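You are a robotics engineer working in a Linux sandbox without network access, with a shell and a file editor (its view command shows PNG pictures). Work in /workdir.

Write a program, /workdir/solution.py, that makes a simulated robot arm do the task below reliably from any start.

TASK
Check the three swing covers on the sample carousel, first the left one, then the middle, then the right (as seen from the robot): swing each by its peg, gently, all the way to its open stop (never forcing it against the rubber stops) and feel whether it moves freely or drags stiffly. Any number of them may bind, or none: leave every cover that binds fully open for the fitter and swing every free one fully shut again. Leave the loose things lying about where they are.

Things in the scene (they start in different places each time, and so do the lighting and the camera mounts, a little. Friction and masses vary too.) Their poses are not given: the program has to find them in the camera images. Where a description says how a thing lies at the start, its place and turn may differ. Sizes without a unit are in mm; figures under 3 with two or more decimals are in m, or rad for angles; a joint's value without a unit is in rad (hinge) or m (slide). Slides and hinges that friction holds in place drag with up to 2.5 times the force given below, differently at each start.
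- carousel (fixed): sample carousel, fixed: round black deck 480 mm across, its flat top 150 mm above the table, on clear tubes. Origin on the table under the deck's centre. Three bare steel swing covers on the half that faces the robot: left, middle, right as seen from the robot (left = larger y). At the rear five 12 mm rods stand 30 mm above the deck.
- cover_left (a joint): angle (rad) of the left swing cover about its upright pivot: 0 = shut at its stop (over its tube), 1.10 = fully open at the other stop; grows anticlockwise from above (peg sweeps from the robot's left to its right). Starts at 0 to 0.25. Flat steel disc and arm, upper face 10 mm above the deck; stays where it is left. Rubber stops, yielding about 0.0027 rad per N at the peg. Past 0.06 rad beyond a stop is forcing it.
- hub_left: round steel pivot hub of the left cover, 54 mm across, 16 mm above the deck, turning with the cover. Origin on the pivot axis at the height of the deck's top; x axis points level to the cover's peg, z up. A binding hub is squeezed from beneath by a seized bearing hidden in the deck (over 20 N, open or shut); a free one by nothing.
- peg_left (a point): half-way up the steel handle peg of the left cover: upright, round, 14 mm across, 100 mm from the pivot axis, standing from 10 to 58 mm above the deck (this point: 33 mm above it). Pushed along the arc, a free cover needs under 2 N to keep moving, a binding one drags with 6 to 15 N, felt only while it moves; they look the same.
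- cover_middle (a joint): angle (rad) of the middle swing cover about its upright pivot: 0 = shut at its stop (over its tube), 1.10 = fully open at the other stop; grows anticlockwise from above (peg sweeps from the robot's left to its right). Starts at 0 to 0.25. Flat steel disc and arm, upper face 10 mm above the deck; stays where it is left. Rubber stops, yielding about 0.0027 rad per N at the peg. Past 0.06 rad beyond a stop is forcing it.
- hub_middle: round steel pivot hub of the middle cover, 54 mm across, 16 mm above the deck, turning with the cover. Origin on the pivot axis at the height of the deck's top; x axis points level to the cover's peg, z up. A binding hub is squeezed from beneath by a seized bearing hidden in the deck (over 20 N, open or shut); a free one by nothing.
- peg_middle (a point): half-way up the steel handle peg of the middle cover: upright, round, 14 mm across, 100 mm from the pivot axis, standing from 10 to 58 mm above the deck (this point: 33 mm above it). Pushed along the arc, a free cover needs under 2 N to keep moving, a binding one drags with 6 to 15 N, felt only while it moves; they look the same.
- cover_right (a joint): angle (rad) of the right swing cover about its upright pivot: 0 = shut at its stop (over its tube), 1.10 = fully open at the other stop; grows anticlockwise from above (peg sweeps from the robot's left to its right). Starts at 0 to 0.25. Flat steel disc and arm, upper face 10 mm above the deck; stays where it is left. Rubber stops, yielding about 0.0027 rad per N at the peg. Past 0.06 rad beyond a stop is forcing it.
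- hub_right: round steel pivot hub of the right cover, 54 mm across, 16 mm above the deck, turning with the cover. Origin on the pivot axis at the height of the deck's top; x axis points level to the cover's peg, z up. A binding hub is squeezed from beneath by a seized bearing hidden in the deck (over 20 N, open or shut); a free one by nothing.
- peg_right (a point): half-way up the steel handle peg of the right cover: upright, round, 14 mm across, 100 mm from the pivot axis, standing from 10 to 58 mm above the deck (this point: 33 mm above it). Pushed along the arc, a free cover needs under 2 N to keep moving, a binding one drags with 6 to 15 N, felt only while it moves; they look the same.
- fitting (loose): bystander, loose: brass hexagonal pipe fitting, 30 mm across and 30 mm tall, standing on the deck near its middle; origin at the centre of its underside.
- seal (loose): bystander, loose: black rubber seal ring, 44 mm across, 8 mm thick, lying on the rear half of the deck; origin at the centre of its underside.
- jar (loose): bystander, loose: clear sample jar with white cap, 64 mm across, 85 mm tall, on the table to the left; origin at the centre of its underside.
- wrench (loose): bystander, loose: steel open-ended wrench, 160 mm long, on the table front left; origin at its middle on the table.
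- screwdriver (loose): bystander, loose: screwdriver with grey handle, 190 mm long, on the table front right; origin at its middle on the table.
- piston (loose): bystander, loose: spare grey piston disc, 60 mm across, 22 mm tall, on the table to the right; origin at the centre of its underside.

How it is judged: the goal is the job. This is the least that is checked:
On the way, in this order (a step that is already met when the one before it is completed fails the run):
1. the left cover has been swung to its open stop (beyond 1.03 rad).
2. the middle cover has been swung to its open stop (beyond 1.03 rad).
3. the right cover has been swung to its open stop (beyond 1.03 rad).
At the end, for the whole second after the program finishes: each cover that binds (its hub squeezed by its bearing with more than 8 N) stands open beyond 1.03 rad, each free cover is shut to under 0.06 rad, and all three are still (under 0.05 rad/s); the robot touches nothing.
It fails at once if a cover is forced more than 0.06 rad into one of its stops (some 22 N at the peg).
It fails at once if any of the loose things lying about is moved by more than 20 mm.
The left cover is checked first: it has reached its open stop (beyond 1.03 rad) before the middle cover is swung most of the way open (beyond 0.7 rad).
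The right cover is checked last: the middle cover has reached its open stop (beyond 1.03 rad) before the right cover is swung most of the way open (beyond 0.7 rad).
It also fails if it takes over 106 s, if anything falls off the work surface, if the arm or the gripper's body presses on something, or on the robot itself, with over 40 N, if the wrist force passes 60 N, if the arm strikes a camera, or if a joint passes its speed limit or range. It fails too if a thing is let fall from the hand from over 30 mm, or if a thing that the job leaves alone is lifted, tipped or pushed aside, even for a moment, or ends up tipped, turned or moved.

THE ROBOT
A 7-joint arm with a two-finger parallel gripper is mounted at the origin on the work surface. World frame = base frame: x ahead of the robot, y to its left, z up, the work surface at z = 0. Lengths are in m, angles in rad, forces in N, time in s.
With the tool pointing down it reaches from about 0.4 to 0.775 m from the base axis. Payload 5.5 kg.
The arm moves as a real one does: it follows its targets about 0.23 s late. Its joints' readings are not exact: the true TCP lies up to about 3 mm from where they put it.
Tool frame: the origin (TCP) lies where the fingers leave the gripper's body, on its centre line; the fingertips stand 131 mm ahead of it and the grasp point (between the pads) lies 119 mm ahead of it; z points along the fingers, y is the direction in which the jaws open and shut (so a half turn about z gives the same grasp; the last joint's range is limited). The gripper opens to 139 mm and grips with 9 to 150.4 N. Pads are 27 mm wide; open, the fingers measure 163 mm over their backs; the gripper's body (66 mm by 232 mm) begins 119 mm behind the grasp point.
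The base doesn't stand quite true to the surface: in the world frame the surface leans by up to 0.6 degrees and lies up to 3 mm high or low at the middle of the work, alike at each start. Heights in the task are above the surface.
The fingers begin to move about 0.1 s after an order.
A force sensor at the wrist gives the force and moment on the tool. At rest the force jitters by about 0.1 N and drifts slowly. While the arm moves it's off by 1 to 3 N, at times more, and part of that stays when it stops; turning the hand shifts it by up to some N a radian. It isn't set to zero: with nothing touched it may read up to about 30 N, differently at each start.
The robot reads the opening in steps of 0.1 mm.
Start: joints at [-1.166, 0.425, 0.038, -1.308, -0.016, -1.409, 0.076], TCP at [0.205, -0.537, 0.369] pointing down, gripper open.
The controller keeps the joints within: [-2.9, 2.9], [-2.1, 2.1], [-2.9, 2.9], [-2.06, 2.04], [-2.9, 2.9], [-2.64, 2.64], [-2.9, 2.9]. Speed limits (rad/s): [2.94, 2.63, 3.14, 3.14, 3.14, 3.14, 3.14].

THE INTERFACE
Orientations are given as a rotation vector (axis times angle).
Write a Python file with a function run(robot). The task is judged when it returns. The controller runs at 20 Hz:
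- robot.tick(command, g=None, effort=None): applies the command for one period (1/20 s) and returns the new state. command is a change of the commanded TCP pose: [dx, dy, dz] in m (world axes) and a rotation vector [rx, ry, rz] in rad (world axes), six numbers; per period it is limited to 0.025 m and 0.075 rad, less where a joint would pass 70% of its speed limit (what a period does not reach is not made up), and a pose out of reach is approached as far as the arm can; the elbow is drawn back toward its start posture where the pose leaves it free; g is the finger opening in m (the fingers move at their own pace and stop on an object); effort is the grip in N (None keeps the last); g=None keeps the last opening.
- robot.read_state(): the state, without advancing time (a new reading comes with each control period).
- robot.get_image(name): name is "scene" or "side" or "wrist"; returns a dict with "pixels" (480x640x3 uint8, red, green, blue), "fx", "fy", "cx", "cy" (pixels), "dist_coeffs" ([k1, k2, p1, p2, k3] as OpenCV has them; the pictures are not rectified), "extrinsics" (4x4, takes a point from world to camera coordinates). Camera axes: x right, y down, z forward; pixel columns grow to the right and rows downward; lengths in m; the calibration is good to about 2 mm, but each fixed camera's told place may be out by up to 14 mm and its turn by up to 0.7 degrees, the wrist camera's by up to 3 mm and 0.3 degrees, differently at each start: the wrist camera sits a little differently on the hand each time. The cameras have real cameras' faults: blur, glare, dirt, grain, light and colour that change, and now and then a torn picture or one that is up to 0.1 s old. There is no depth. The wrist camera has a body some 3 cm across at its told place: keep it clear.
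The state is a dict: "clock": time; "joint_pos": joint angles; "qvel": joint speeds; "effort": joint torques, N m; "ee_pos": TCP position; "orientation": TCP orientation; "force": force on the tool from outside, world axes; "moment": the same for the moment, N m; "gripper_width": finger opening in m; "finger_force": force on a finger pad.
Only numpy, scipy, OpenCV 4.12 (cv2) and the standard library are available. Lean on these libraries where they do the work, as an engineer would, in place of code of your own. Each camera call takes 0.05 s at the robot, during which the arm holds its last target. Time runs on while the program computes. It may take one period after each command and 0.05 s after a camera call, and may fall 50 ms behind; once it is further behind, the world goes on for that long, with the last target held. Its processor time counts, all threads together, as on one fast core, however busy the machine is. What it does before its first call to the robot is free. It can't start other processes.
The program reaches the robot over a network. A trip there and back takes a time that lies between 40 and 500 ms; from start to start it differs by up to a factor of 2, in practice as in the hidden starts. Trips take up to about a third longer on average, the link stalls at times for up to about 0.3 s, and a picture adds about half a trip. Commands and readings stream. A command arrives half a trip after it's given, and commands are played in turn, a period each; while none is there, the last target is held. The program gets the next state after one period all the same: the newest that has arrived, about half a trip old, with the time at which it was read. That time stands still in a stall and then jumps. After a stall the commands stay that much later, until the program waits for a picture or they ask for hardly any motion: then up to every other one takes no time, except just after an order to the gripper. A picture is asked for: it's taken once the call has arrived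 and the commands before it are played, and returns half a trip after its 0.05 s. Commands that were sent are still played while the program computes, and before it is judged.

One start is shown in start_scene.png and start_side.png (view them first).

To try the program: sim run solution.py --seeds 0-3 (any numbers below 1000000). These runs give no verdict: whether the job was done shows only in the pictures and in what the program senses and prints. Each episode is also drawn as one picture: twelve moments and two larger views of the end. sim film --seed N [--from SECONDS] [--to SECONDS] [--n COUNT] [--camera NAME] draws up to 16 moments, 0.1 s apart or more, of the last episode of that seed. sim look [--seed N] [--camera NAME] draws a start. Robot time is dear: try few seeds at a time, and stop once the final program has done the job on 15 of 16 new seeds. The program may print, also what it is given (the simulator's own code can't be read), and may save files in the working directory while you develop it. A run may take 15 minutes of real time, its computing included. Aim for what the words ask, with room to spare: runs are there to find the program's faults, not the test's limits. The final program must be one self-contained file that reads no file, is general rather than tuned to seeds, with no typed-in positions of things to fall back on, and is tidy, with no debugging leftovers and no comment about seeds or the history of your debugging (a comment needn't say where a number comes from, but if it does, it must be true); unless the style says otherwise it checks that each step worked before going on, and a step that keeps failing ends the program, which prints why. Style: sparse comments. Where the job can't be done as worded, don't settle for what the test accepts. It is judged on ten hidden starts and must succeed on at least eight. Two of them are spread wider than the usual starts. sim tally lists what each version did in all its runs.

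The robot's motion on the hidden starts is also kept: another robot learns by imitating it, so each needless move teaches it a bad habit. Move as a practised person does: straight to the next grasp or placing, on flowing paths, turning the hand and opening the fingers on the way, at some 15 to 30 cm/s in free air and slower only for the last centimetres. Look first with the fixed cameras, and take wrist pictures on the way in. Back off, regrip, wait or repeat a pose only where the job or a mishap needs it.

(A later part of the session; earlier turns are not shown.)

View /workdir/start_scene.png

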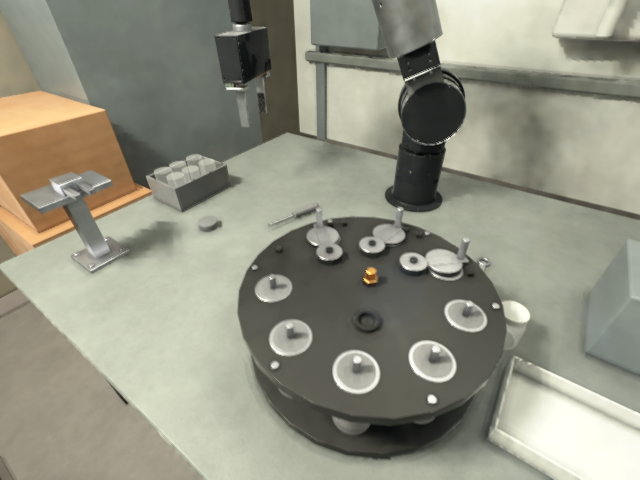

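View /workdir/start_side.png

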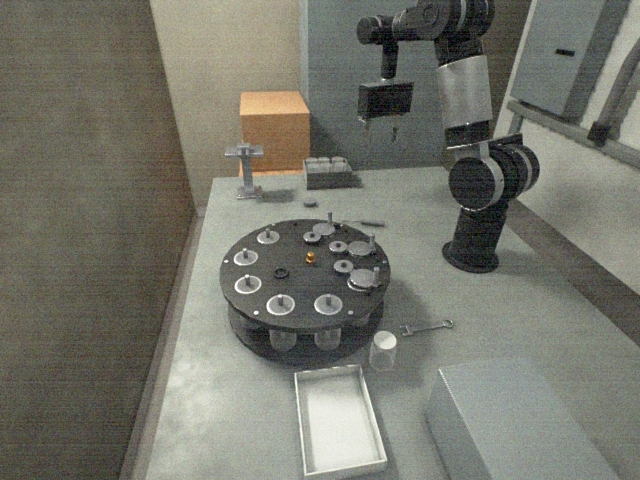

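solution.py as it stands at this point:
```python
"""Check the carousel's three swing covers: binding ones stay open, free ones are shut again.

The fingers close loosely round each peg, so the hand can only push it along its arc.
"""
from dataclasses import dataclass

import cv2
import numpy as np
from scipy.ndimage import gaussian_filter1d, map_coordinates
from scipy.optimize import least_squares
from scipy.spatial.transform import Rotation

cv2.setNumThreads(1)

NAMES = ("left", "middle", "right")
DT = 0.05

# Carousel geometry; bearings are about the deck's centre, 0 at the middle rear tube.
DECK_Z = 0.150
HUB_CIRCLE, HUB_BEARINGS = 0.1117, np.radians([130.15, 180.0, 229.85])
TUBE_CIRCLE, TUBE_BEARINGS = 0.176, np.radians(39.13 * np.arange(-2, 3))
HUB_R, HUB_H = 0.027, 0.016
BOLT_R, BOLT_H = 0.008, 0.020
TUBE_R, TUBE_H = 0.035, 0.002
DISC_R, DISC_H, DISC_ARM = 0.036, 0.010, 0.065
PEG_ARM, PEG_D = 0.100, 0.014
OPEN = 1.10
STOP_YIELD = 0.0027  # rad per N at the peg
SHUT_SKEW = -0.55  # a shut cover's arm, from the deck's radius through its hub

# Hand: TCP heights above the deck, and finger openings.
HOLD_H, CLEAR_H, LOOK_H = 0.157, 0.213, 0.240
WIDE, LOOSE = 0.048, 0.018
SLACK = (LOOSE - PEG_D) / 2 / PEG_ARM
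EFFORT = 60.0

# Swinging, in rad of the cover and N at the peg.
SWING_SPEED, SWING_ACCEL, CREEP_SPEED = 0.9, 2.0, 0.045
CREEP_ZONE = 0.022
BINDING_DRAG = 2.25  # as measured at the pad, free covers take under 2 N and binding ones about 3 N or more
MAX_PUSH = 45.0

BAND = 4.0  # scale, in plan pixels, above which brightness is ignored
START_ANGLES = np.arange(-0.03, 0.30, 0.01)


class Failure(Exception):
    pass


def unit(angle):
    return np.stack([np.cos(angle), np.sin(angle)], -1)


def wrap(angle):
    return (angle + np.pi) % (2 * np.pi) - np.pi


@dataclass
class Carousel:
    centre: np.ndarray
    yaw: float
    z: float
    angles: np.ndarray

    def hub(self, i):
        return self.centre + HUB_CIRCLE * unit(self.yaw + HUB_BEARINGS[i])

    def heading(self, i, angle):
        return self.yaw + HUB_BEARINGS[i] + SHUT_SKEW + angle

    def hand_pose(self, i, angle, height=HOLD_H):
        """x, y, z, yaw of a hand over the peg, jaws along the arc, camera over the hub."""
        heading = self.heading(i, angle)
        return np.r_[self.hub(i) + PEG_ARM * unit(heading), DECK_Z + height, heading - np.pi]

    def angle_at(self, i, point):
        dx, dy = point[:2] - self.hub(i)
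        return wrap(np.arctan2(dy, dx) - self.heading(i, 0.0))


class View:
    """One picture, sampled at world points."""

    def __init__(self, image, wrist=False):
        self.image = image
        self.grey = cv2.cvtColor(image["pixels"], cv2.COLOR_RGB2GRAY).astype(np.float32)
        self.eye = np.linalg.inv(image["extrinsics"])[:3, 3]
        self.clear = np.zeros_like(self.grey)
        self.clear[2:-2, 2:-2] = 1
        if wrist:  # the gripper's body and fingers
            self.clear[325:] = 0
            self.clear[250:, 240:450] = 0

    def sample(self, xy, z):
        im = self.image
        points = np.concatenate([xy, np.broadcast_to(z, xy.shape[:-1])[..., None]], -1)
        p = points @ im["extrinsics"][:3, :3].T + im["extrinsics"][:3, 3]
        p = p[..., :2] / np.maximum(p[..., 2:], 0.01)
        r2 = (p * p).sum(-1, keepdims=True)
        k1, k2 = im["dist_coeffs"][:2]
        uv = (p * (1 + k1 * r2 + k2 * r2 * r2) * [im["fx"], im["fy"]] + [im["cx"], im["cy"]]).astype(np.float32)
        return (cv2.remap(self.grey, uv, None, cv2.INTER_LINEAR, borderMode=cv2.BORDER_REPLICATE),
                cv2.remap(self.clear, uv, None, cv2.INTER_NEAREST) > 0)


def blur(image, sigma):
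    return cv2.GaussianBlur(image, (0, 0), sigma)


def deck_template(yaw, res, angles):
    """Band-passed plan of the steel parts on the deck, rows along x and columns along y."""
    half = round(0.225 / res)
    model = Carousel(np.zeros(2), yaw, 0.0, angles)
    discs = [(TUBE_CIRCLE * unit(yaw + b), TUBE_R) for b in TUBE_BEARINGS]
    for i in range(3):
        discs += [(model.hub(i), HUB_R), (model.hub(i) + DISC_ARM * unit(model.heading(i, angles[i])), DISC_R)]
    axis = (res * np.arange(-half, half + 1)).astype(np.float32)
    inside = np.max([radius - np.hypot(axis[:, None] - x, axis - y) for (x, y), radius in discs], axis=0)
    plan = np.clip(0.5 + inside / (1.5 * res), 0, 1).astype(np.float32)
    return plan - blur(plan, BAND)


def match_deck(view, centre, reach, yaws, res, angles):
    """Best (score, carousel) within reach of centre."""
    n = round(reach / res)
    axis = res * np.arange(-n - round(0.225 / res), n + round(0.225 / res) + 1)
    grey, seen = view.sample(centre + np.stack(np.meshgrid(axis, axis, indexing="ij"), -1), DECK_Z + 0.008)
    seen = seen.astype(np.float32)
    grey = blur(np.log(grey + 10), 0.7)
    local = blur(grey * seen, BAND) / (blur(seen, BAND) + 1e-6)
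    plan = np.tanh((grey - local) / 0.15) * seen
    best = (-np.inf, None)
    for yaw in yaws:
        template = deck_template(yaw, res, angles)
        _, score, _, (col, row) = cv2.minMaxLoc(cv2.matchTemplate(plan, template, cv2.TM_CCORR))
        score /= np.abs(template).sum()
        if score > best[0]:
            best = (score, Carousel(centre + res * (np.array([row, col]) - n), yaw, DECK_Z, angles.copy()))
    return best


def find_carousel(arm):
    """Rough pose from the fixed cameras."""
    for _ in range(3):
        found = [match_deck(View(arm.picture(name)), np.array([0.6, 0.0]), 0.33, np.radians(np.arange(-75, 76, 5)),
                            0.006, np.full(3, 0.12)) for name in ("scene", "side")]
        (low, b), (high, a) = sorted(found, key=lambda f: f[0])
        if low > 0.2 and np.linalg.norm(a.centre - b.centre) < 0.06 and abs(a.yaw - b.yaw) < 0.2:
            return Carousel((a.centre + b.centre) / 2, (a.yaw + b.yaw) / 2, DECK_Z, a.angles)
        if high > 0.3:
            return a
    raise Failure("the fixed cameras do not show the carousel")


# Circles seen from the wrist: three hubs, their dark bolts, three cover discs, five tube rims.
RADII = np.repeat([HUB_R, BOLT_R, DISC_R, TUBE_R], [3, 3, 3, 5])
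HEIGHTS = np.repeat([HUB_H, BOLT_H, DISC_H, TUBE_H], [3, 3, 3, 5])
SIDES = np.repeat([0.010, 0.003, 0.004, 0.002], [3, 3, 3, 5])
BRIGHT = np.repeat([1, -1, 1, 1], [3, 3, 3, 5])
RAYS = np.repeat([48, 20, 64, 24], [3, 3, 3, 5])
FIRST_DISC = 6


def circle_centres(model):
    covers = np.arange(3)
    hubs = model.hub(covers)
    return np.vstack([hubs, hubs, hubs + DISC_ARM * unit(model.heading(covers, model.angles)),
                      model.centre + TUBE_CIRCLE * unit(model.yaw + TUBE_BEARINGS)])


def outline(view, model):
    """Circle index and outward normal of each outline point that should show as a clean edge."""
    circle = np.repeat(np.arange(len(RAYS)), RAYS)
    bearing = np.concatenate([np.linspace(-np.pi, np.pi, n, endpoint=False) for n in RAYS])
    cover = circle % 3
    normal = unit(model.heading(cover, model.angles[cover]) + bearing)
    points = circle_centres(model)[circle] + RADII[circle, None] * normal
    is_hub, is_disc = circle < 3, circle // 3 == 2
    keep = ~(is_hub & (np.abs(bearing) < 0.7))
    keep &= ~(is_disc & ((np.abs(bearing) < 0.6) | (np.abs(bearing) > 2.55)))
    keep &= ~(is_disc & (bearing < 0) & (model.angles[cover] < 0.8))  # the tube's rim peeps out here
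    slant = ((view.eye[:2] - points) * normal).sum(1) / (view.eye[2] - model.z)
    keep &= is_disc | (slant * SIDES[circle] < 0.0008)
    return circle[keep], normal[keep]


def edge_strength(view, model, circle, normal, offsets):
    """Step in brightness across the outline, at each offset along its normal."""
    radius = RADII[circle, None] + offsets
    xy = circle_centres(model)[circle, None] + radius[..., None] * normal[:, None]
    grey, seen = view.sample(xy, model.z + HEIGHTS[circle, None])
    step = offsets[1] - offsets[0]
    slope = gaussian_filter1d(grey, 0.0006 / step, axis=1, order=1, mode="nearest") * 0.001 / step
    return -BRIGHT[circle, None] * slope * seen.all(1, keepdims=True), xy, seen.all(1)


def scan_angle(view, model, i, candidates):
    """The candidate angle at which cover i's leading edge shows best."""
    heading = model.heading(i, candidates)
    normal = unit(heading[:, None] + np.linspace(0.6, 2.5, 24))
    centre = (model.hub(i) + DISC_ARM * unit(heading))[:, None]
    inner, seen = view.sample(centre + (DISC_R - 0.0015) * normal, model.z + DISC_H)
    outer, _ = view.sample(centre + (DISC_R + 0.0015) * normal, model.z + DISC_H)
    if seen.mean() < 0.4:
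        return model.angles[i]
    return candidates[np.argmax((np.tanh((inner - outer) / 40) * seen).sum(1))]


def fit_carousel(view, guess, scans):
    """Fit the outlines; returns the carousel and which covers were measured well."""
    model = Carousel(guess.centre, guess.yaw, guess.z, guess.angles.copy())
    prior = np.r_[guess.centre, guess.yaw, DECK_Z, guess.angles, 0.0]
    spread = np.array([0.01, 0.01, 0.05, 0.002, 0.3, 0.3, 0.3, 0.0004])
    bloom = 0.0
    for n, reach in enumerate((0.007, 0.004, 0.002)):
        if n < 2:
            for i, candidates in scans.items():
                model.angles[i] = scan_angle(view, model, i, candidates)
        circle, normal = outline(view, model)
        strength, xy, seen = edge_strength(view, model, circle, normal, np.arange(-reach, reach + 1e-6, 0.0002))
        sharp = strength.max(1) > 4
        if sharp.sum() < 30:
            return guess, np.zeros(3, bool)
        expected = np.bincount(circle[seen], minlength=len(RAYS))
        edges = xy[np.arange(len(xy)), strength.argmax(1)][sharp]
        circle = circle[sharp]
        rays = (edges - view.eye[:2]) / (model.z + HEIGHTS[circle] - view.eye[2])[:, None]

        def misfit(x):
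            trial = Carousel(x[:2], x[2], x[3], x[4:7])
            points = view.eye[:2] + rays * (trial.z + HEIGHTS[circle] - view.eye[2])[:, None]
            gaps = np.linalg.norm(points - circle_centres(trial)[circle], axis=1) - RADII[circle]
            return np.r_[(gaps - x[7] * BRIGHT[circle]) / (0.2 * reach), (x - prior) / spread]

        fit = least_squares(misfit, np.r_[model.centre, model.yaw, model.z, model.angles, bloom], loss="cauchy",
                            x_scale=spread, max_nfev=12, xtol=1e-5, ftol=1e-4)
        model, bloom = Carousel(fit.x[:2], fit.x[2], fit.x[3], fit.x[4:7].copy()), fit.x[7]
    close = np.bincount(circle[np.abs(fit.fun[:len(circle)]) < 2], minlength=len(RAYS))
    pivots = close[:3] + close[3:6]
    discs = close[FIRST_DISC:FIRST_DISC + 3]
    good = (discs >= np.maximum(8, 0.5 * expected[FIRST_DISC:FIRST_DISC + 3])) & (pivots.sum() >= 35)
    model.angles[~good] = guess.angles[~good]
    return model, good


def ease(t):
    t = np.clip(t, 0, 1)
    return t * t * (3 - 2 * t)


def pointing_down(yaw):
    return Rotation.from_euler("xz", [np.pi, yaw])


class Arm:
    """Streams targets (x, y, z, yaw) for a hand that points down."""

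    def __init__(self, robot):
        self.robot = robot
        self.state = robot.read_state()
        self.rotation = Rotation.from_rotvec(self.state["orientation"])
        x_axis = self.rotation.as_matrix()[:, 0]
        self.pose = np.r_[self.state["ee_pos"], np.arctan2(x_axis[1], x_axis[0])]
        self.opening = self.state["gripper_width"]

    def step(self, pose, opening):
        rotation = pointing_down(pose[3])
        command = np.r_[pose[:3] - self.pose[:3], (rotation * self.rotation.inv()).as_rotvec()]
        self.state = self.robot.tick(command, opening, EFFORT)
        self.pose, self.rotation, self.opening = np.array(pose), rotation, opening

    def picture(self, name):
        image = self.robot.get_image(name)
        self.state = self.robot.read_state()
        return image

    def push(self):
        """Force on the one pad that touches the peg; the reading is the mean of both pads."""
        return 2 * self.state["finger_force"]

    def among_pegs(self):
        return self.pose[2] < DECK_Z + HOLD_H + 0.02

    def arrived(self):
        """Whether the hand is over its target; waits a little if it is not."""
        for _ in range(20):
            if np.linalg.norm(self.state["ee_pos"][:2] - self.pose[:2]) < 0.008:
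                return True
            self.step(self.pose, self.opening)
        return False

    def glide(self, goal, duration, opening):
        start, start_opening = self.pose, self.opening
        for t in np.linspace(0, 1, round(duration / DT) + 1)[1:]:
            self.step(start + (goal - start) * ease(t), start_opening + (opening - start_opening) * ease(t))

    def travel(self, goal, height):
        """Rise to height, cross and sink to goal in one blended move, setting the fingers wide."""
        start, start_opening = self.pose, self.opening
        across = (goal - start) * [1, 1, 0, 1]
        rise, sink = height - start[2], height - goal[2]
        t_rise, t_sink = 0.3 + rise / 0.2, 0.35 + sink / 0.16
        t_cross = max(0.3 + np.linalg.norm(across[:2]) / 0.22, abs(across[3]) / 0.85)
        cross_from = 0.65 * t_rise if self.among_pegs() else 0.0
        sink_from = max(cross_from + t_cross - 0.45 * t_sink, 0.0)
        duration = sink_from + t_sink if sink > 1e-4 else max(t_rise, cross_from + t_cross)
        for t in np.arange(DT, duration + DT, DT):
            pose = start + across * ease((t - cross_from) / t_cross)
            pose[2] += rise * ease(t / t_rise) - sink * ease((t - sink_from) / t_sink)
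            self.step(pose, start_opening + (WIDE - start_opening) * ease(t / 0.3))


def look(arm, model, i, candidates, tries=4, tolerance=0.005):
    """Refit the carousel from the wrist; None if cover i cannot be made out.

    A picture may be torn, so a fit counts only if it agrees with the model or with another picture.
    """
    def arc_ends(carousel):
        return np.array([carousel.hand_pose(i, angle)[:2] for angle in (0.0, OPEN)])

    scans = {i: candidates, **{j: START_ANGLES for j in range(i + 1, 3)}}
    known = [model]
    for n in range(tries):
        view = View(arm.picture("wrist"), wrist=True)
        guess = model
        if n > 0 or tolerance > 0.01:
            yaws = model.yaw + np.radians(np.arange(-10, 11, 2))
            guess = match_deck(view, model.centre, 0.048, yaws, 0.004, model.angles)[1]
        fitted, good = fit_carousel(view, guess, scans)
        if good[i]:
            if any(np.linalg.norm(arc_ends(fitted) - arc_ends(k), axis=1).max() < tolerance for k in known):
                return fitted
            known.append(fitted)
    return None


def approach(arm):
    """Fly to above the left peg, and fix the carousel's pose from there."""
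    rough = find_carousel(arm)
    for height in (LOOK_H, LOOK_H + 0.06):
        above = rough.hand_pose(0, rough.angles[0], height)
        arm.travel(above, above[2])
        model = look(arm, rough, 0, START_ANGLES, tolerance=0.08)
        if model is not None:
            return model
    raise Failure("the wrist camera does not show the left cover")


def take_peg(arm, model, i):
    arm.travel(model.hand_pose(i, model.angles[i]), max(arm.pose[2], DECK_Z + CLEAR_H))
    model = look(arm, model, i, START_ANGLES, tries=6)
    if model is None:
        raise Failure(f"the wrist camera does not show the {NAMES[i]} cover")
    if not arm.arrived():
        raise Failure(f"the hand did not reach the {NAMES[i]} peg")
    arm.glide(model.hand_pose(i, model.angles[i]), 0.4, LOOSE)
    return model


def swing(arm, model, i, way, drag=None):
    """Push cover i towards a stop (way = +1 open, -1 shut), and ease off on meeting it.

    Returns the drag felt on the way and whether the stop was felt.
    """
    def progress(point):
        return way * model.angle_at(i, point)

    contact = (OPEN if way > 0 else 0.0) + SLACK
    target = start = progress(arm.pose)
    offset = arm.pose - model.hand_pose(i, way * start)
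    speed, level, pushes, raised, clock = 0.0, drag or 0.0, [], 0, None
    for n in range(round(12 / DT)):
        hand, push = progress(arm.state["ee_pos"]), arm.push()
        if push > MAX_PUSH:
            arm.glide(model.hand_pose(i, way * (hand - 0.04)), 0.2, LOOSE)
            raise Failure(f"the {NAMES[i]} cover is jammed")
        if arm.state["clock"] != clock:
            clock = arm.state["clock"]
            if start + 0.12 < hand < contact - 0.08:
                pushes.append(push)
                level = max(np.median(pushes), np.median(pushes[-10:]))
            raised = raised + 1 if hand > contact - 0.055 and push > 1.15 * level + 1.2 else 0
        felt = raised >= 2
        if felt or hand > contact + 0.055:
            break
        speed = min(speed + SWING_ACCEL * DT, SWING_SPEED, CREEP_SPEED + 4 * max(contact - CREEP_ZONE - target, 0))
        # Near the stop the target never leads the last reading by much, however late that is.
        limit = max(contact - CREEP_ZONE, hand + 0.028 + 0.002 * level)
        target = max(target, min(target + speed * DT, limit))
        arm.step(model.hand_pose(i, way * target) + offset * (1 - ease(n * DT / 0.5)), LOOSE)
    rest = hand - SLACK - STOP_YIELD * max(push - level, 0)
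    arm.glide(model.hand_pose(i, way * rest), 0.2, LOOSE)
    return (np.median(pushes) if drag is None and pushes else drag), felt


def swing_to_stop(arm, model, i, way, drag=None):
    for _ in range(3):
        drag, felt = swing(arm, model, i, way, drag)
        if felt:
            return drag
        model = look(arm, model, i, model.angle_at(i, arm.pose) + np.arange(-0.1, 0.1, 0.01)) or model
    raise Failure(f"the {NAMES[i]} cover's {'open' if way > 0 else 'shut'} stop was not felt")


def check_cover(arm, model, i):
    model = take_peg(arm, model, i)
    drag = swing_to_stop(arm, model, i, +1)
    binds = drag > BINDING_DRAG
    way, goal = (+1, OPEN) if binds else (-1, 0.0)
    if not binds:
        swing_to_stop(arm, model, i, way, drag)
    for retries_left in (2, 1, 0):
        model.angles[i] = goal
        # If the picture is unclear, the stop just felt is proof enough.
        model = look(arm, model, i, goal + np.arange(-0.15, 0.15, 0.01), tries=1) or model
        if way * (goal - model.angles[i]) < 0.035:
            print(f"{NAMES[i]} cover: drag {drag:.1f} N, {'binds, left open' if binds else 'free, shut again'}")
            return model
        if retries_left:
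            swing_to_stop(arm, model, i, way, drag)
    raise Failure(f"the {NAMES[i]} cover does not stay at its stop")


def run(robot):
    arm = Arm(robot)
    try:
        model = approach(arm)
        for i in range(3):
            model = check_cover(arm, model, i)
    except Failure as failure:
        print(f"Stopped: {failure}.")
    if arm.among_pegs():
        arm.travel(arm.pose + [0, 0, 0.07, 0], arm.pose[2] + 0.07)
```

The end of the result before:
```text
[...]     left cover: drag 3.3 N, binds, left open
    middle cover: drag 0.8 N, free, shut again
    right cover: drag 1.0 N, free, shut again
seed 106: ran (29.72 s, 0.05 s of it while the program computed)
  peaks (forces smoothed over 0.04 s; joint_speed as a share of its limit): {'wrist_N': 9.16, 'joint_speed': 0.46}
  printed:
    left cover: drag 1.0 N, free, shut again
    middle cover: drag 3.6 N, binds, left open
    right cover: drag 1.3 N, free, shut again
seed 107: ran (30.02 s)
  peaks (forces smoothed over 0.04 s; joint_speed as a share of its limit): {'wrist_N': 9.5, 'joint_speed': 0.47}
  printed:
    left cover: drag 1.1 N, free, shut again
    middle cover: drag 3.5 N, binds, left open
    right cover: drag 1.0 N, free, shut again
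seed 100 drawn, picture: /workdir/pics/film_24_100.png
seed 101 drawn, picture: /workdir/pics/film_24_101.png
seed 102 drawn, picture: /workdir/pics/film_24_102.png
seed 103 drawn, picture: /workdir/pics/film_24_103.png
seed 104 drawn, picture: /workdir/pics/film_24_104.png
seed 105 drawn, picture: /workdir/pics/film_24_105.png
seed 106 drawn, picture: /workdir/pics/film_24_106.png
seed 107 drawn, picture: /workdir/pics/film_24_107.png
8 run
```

```bash
cd /workdir; python3 - <<'E'
s=open('solution.py').read()
def rep(a,b):
    global s
    assert a in s,a
    s=s.replace(a,b)
rep(", map_coordinates","")
rep("WIDE, LOOSE = 0.048","WIDE, LOOSE = 0.056")
rep("240:450","230:460")
rep("tries=4, tolerance=0.005","tries=4, rough=False")
rep("    known = [model]\n","    known, tolerance = [model], 0.08 if rough else 0.005\n")
rep("if n > 0 or tolerance > 0.01:","if rough or n > 0:")
rep("""    rough = find_carousel(arm)""","""    guess = find_carousel(arm)""")
rep("rough.hand_pose(0, rough.angles[0], height)","guess.hand_pose(0, guess.angles[0], height)")
rep("look(arm, rough, 0, START_ANGLES, tolerance=0.08)","look(arm, guess, 0, START_ANGLES, rough=True)")
rep("""        found = [match_deck(View(arm.picture(name)), np.array([0.6, 0.0]), 0.33, np.radians(np.arange(-75, 76, 5)),
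                            0.006, np.full(3, 0.12)) for name in ("scene", "side")]
""","""        found = [match_deck(View(arm.picture(name)), SEARCH_CENTRE, SEARCH_REACH, SEARCH_YAWS, 0.006,
                            np.full(3, 0.125)) for name in ("scene", "side")]
""")
rep("BAND = 4.0","# The fixed cameras search the whole of the arm's workspace ahead of it.\nSEARCH_CENTRE, SEARCH_REACH, SEARCH_YAWS = np.array([0.6, 0.0]), 0.33, np.radians(np.arange(-75, 76, 5))\nBAND = 4.0")
rep("the whole of the arm's workspace ahead of it","the table ahead of the robot")
rep("BINDING_DRAG = 2.25  # as measured at the pad, free covers take under 2 N and binding ones about 3 N or more","BINDING_DRAG = 2.3  # measured at the pad, free covers take under 2 N and binding ones 3 N or more")
open('solution.py','w').write(s)
E
cat > ends.py <<'E'
import sys,glob,cv2,numpy as np
o=[]
for s in range(int(sys.argv[1]),int(sys.argv[2])+1):
    im=cv2.imread(sorted(glob.glob(f'pics/film_*_{s}.png'))[-1])
    a=cv2.resize(im[450:675,900:1200],None,fx=1.6,fy=1.6,interpolation=cv2.INTER_CUBIC); b=cv2.resize(im[675:1015,:600],(int(600*360/340*.75),270))
    b=np.vstack([b,np.zeros((90,b.shape[1],3),'u1')]); t=np.hstack([a,b]); cv2.putText(t,str(s),(500,330),0,1,(255,255,255),2); o.append(t)
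cv2.imwrite('t.png',np.vstack([np.hstack(o[i:i+2]) for i in range(0,len(o),2)]))
E
python3 ends.py 100 107
```

View /workdir/t.png

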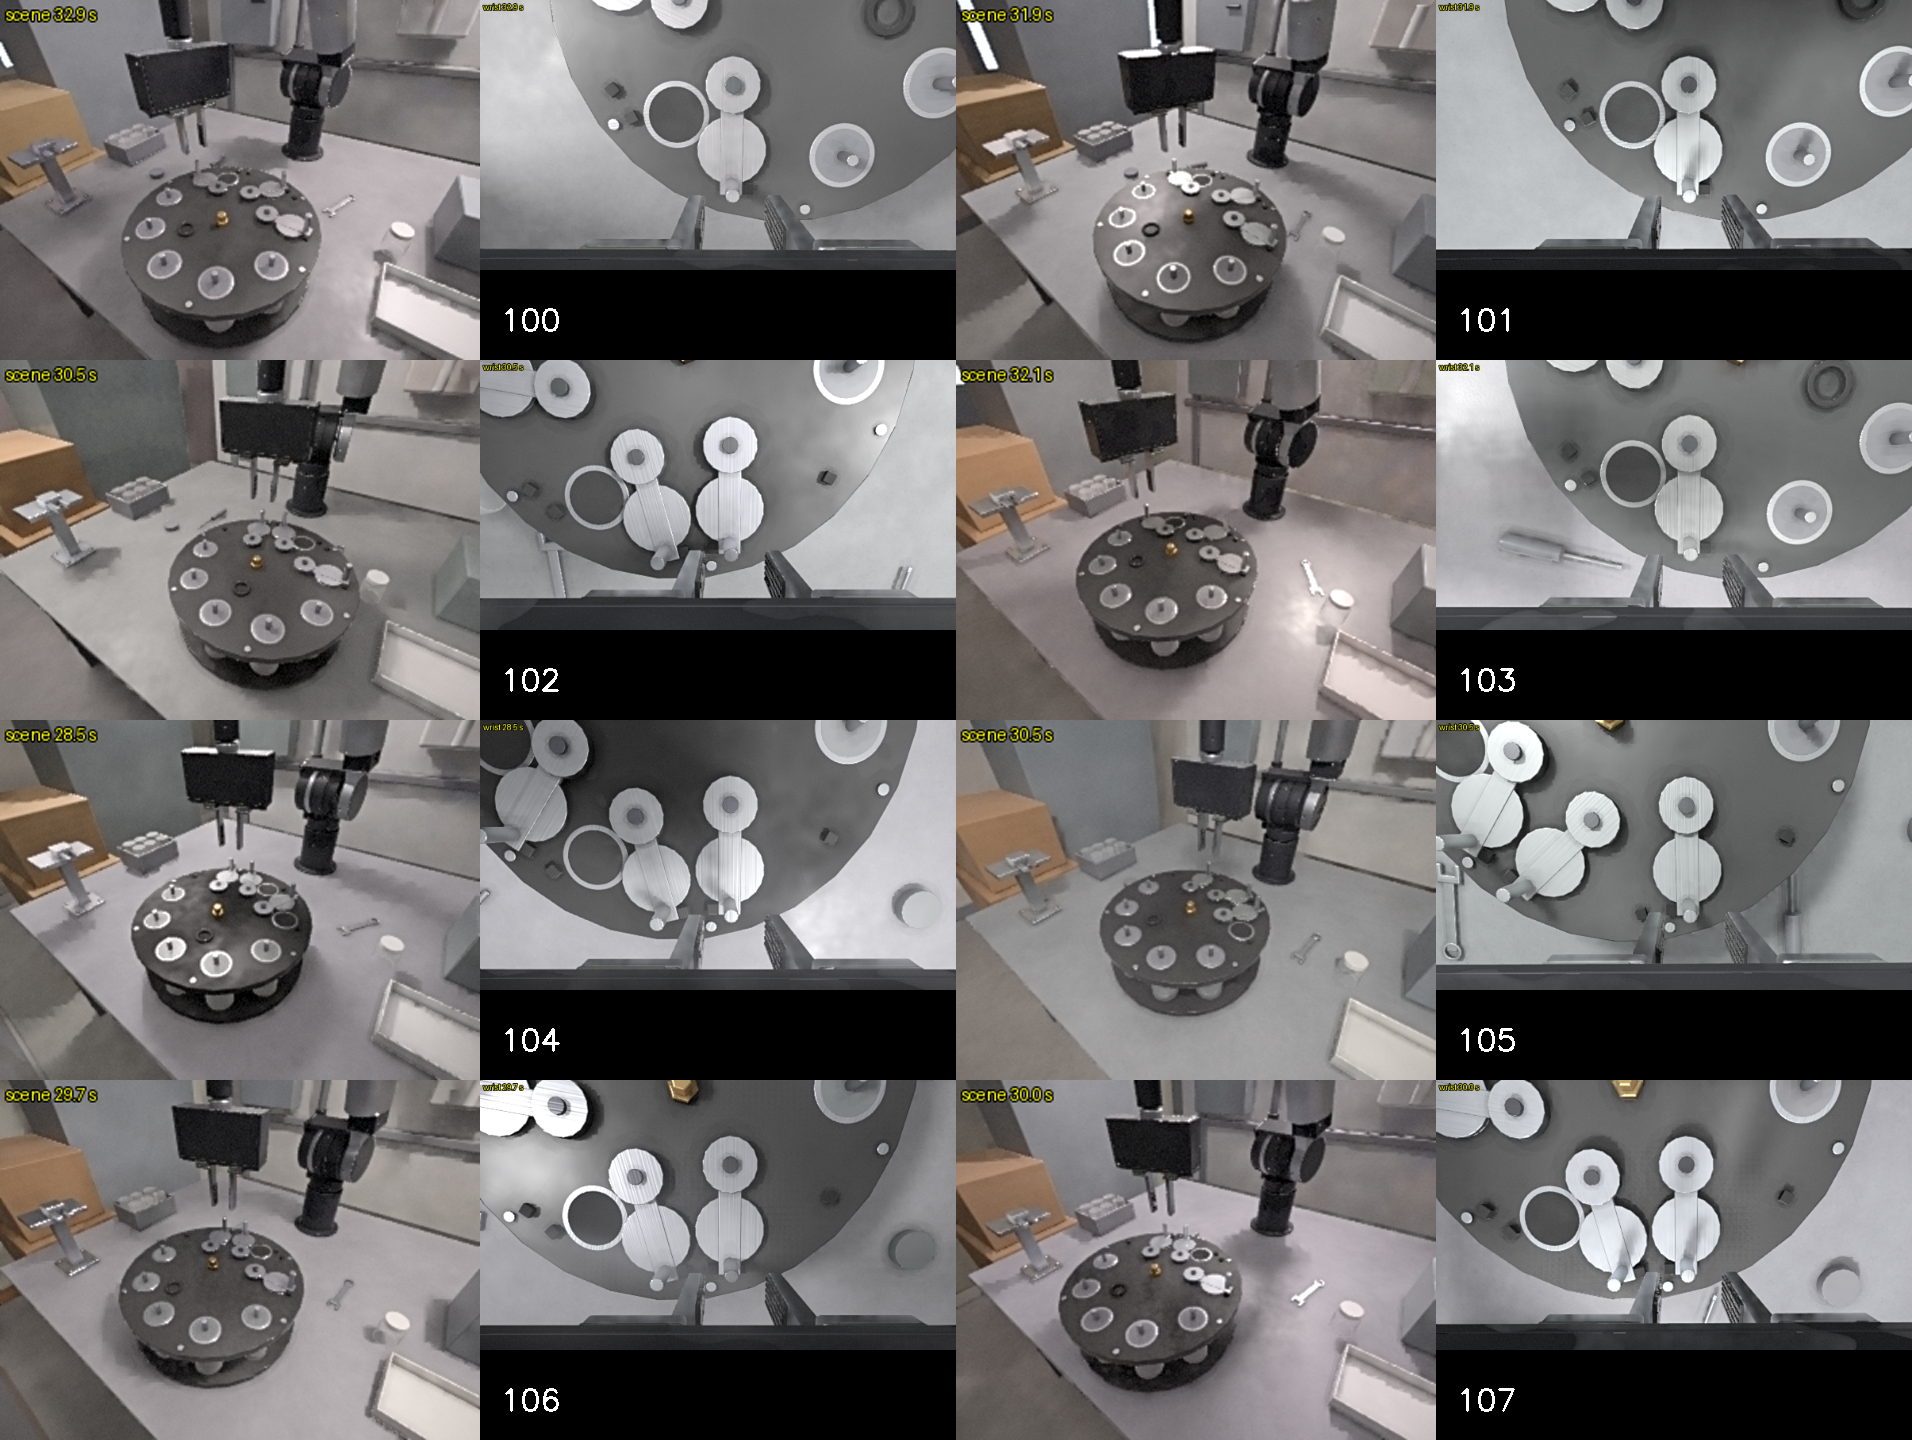

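```bash
cd /workdir; sim run solution.py --seeds 200-207 | grep -v -E "drawn|printed"; python3 ends.py 200 207; cp t.png w.png
```

View /workdir/w.png

```text
seed 200: ran (26.5 s)
  peaks (forces smoothed over 0.04 s; joint_speed as a share of its limit): {'wrist_N': 8.58, 'joint_speed': 0.5}
    left cover: drag 3.1 N, binds, left open
    middle cover: drag 1.2 N, free, shut again
    right cover: drag 3.5 N, binds, left open
seed 201: ran (31.35 s)
  peaks (forces smoothed over 0.04 s; joint_speed as a share of its limit): {'wrist_N': 11.93, 'joint_speed': 0.51}
    left cover: drag 1.3 N, free, shut again
    middle cover: drag 0.9 N, free, shut again
    right cover: drag 3.2 N, binds, left open
seed 202: ran (31.73 s)
  peaks (forces smoothed over 0.04 s; joint_speed as a share of its limit): {'wrist_N': 9.17, 'joint_speed': 0.51}
    left cover: drag 1.8 N, free, shut again
    middle cover: drag 1.7 N, free, shut again
    right cover: drag 3.9 N, binds, left open
seed 203: ran (33.75 s)
  peaks (forces smoothed over 0.04 s; joint_speed as a share of its limit): {'wrist_N': 9.07, 'joint_speed': 0.52}
    left cover: drag 1.3 N, free, shut again
    middle cover: drag 1.3 N, free, shut again
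    right cover: drag 1.1 N, free, shut again
seed 204: ran (30.57 s)
  peaks (forces smoothed over 0.04 s; joint_speed as a share of its limit): {'wrist_N': 8.6, 'joint_speed': 0.54}
    left cover: drag 3.5 N, binds, left open
    middle cover: drag 1.6 N, free, shut again
    right cover: drag 1.5 N, free, shut again
seed 205: ran (25.79 s)
  peaks (forces smoothed over 0.04 s; joint_speed as a share of its limit): {'wrist_N': 9.41, 'joint_speed': 0.35}
    left cover: drag 3.7 N, binds, left open
    middle cover: drag 3.7 N, binds, left open
    right cover: drag 1.2 N, free, shut again
seed 206: ran (29.06 s, 0.05 s of it while the program computed)
  peaks (forces smoothed over 0.04 s; joint_speed as a share of its limit): {'wrist_N': 8.49, 'joint_speed': 0.52}
    left cover: drag 3.5 N, binds, left open
    middle cover: drag 1.0 N, free, shut again
    right cover: drag 1.1 N, free, shut again
seed 207: ran (27.9 s, 0.05 s of it while the program computed)
  peaks (forces smoothed over 0.04 s; joint_speed as a share of its limit): {'wrist_N': 9.41, 'joint_speed': 0.51}
    left cover: drag 1.2 N, free, shut again
    middle cover: drag 1.6 N, free, shut again
    right cover: drag 4.4 N, binds, left open
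8 run
```

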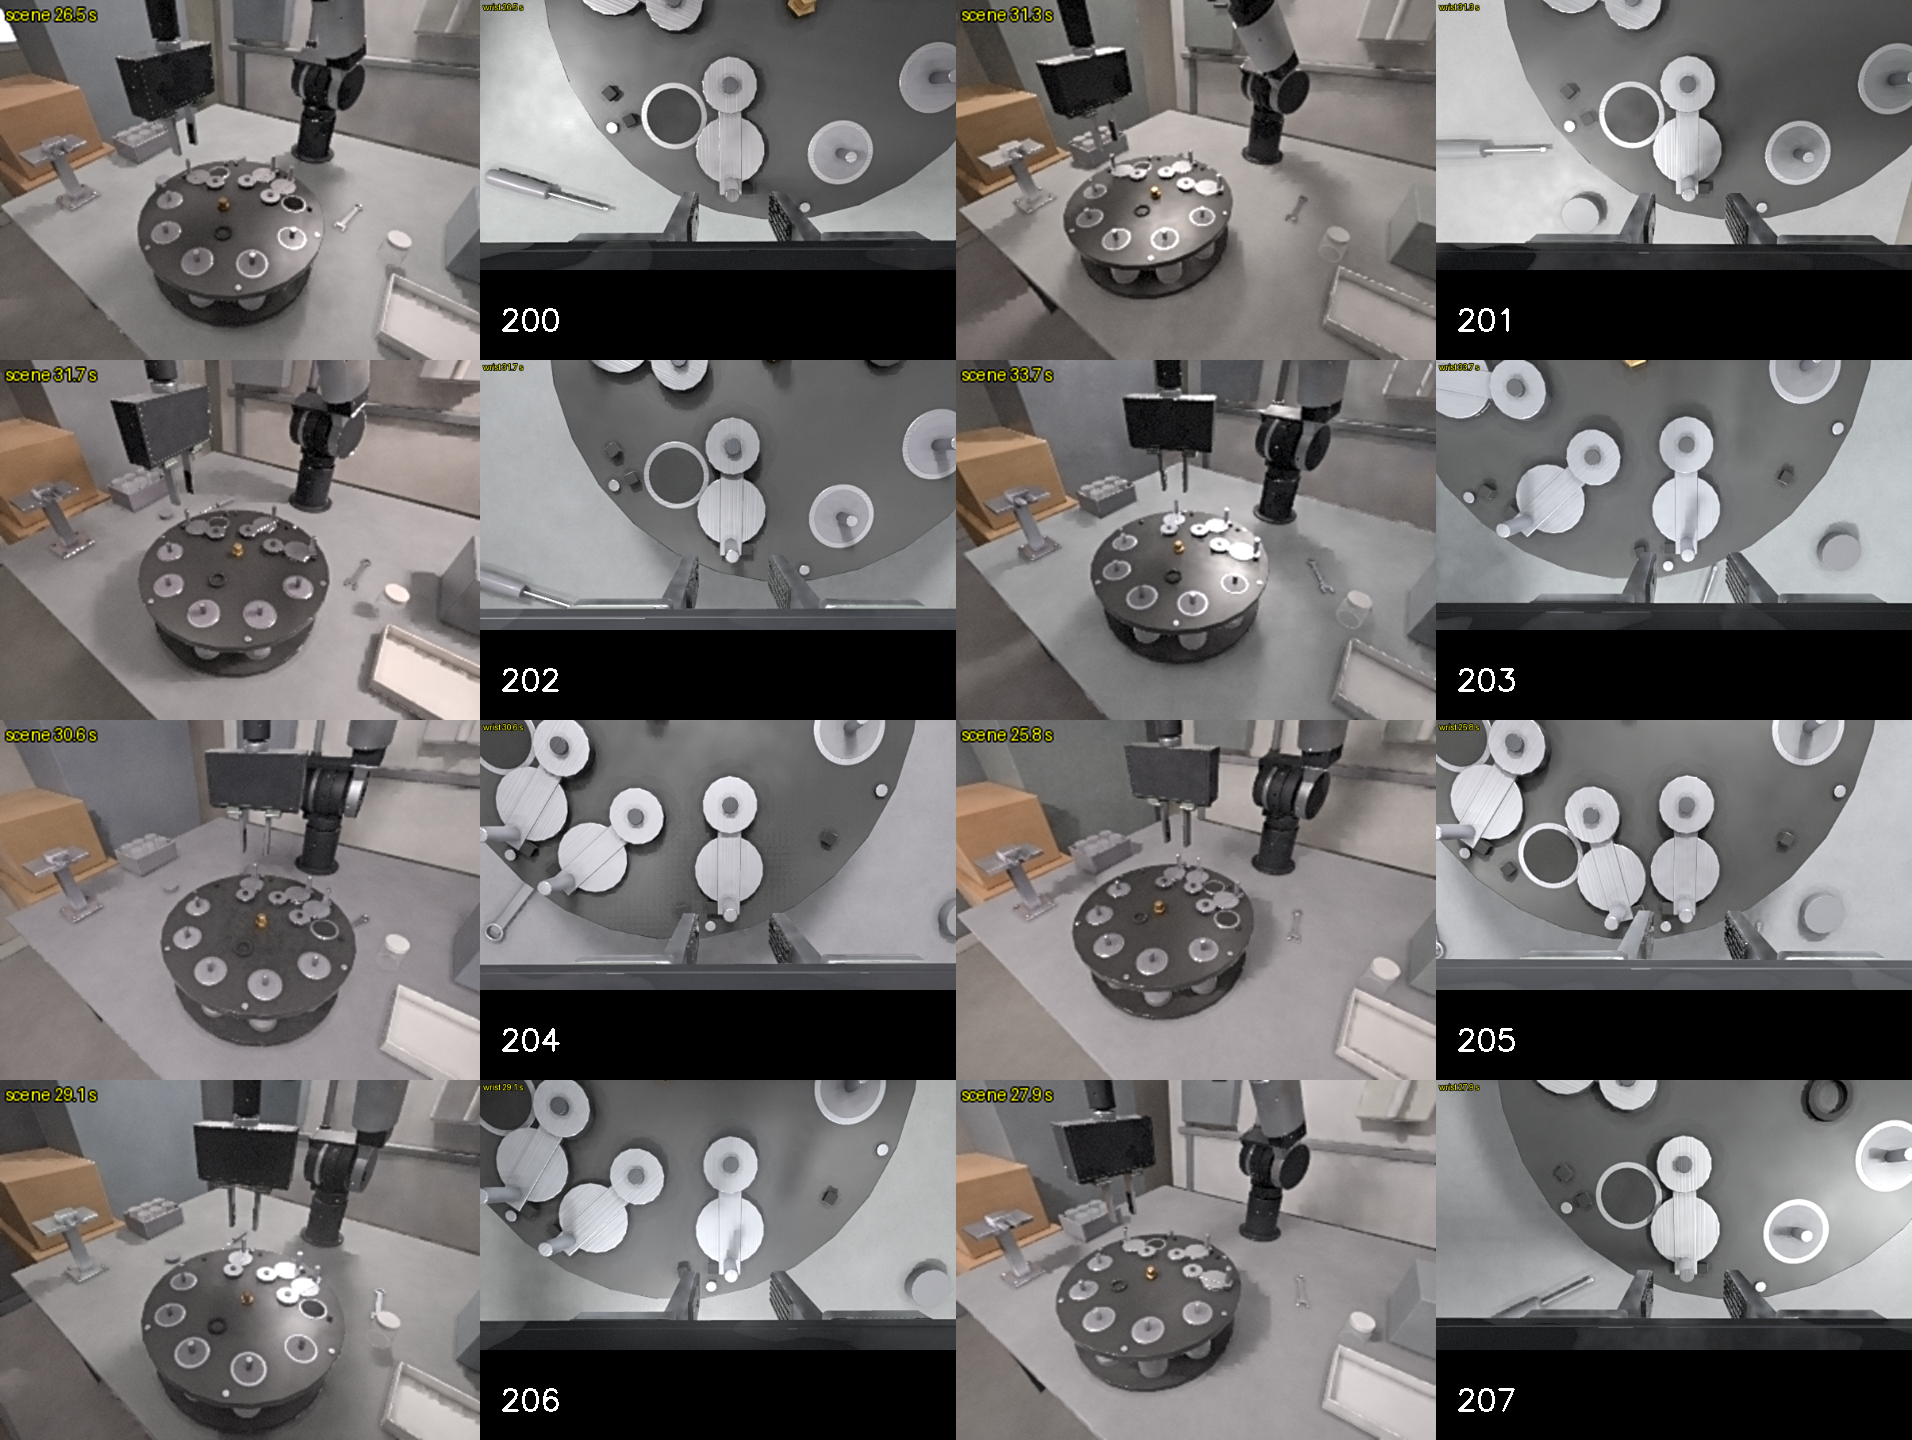

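```bash
cd /workdir; sim run solution.py --seeds 208-215 | grep -v -E "drawn|printed"; python3 ends.py 208 215; sim tally solution.py | tail -8; tail -22 solution.py
```

View /workdir/t.png

```text
seed 208: ran (28.83 s, 0.05 s of it while the program computed)
  peaks (forces smoothed over 0.04 s; joint_speed as a share of its limit): {'wrist_N': 9.5, 'joint_speed': 0.47}
    left cover: drag 1.4 N, free, shut again
    middle cover: drag 4.0 N, binds, left open
    right cover: drag 1.4 N, free, shut again
seed 209: ran (29.84 s, 0.05 s of it while the program computed)
  peaks (forces smoothed over 0.04 s; joint_speed as a share of its limit): {'wrist_N': 8.68, 'joint_speed': 0.54}
    left cover: drag 3.7 N, binds, left open
    middle cover: drag 0.9 N, free, shut again
    right cover: drag 0.8 N, free, shut again
seed 210: ran (31.21 s, 0.06 s of it while the program computed)
  peaks (forces smoothed over 0.04 s; joint_speed as a share of its limit): {'wrist_N': 8.98, 'joint_speed': 0.52}
    left cover: drag 1.4 N, free, shut again
    middle cover: drag 1.2 N, free, shut again
    right cover: drag 3.4 N, binds, left open
seed 211: ran (31.35 s, 0.05 s of it while the program computed)
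  peaks (forces smoothed over 0.04 s; joint_speed as a share of its limit): {'wrist_N': 8.27, 'joint_speed': 0.54}
    left cover: drag 3.2 N, binds, left open
    middle cover: drag 1.0 N, free, shut again
    right cover: drag 1.4 N, free, shut again
seed 212: ran (33.17 s)
  peaks (forces smoothed over 0.04 s; joint_speed as a share of its limit): {'wrist_N': 9.6, 'joint_speed': 0.51}
    left cover: drag 1.1 N, free, shut again
    middle cover: drag 0.8 N, free, shut again
    right cover: drag 3.7 N, binds, left open
seed 213: ran (27.84 s)
  peaks (forces smoothed over 0.04 s; joint_speed as a share of its limit): {'wrist_N': 10.98, 'joint_speed': 0.33}
    left cover: drag 3.5 N, binds, left open
    middle cover: drag 4.1 N, binds, left open
    right cover: drag 1.3 N, free, shut again
seed 214: ran (30.37 s)
  peaks (forces smoothed over 0.04 s; joint_speed as a share of its limit): {'wrist_N': 9.6, 'joint_speed': 0.5}
    left cover: drag 3.6 N, binds, left open
    middle cover: drag 1.0 N, free, shut again
    right cover: drag 1.3 N, free, shut again
seed 215: ran (29.7 s, 0.05 s of it while the program computed)
  peaks (forces smoothed over 0.04 s; joint_speed as a share of its limit): {'wrist_N': 8.8, 'joint_speed': 0.46}
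    left cover: drag 1.4 N, free, shut again
    middle cover: drag 3.1 N, binds, left open
    right cover: drag 0.9 N, free, shut again
8 run
version 1, probe0.py: 1 runs, on seeds 0; peak wrist force 0 N, highest fall 0 mm, largest shift of a thing to be left alone 0 mm
version 2, probe1.py: 1 runs, on seeds 0; peak wrist force 1 N, highest fall 0 mm, largest shift of a thing to be left alone 0 mm
version 3, exp1.py: 1 runs, on seeds 0; peak wrist force 16 N, highest fall 0 mm, largest shift of a thing to be left alone 0 mm
version 4, dev.py: 13 runs, on seeds 1-13; peak wrist force 13 N, highest fall 0 mm, largest shift of a thing to be left alone 0 mm
version 5, solution.py: 8 runs, on seeds 100-107; peak wrist force 11 N, highest fall 0 mm, largest shift of a thing to be left alone 0 mm
version 6, solution.py as it stands: 16 runs, on seeds 200-215; peak wrist force 12 N, highest fall 0 mm, largest shift of a thing to be left alone 0 mm
    for retries_left in (2, 1, 0):
        model.angles[i] = goal
        # If the picture is unclear, the stop just felt is proof enough.
        model = look(arm, model, i, goal + np.arange(-0.15, 0.15, 0.01), tries=1) or model
        if way * (goal - model.angles[i]) < 0.035:
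            print(f"{NAMES[i]} cover: drag {drag:.1f} N, {'binds, left open' if binds else 'free, shut again'}")
            return model
        if retries_left:
            swing_to_stop(arm, model, i, way, drag)
    raise Failure(f"the {NAMES[i]} cover does not stay at its stop")


def run(robot):
    arm = Arm(robot)
    try:
        model = approach(arm)
        for i in range(3):
            model = check_cover(arm, model, i)
    except Failure as failure:
        print(f"Stopped: {failure}.")
    if arm.among_pegs():
        arm.travel(arm.pose + [0, 0, 0.07, 0], arm.pose[2] + 0.07)
```

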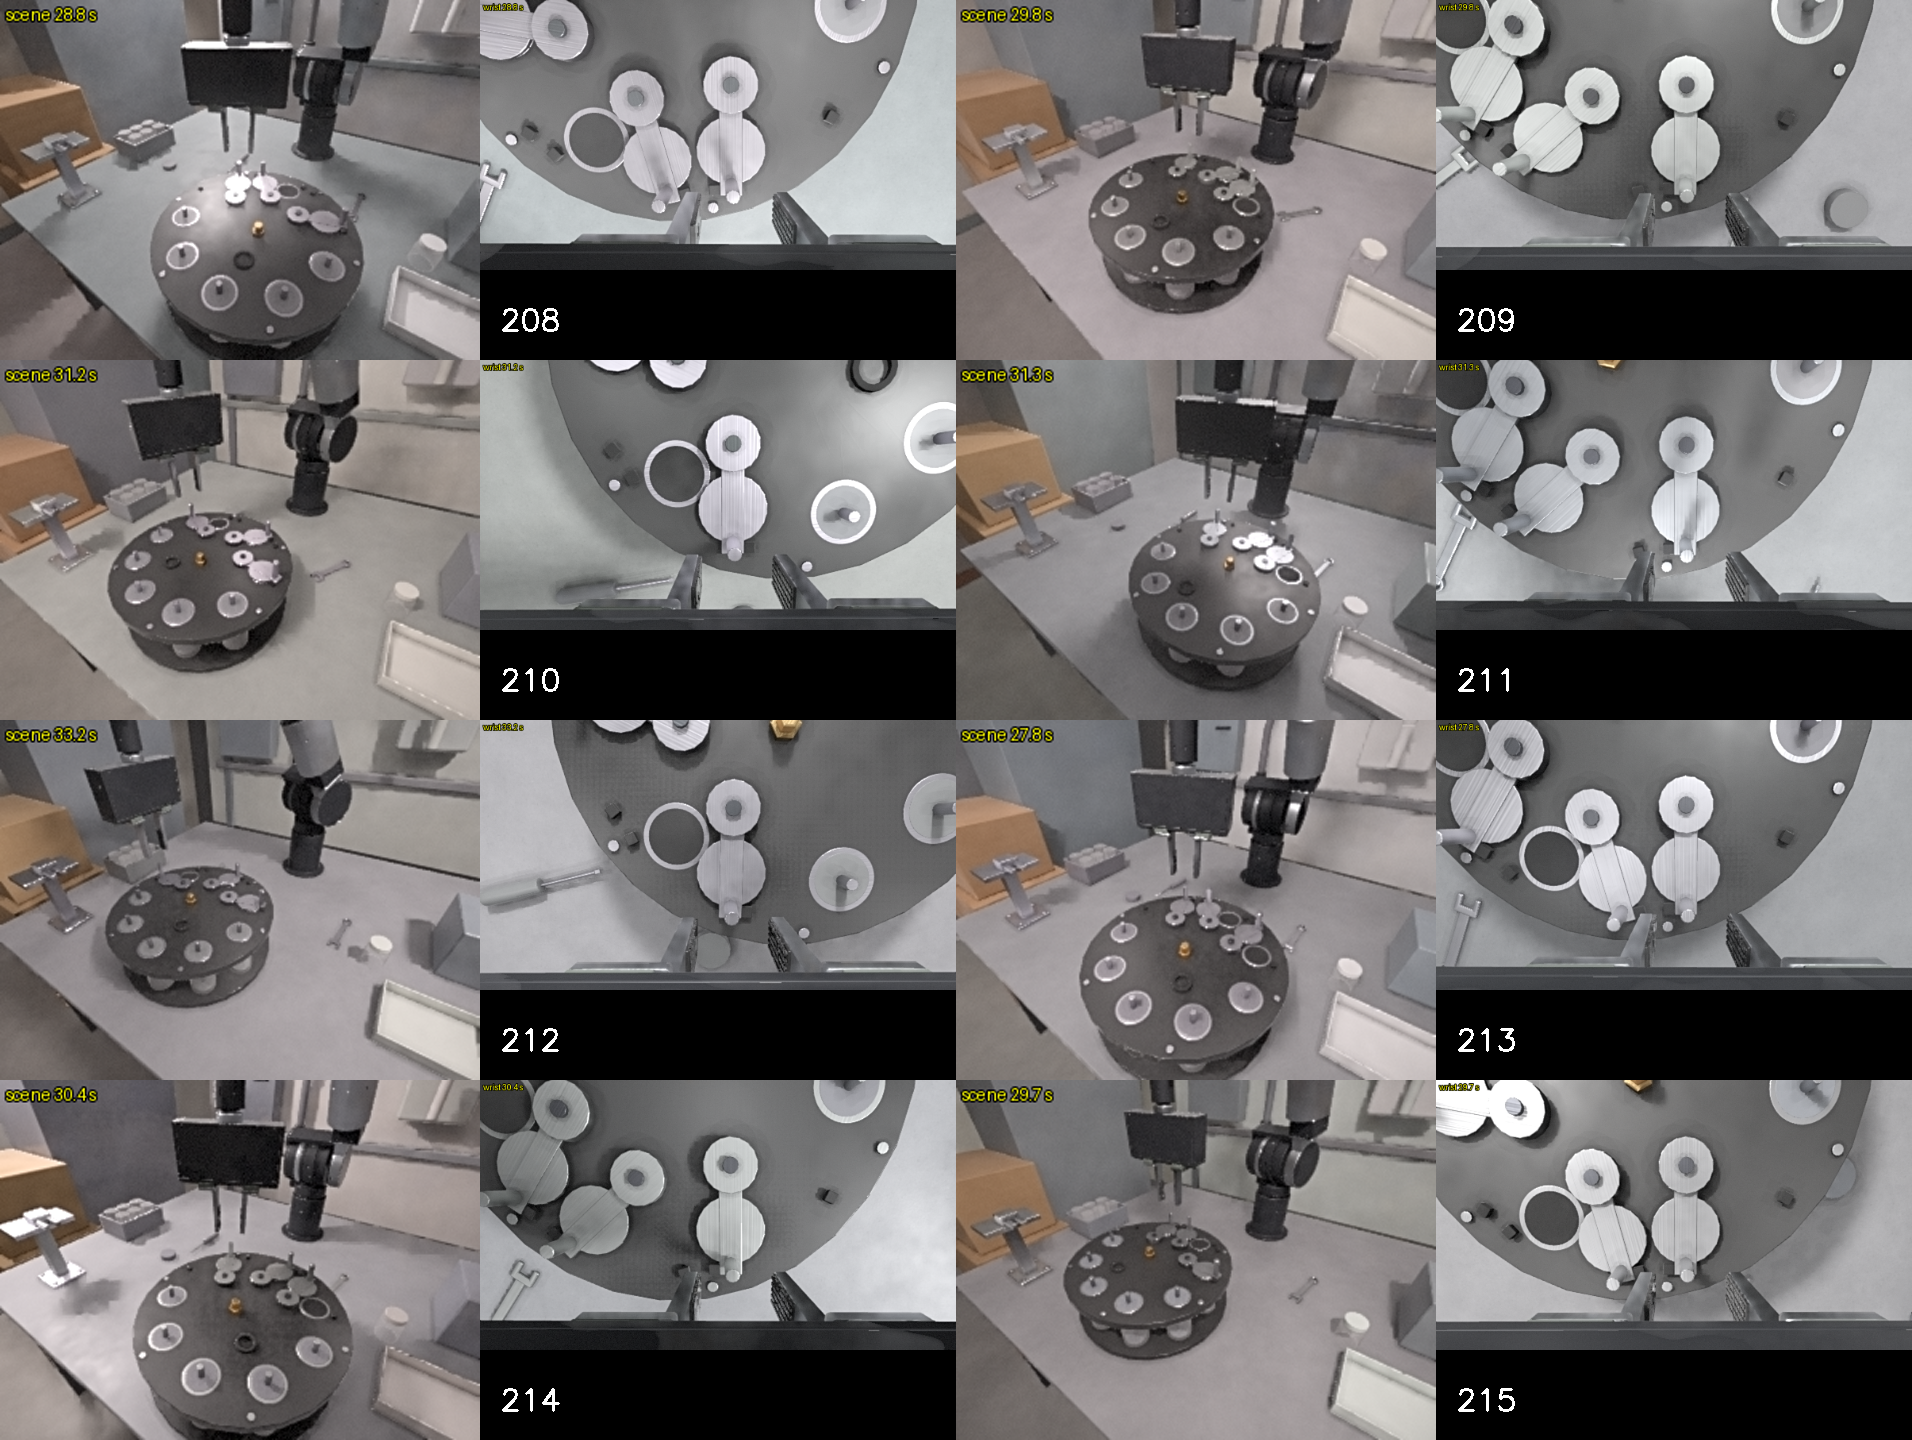

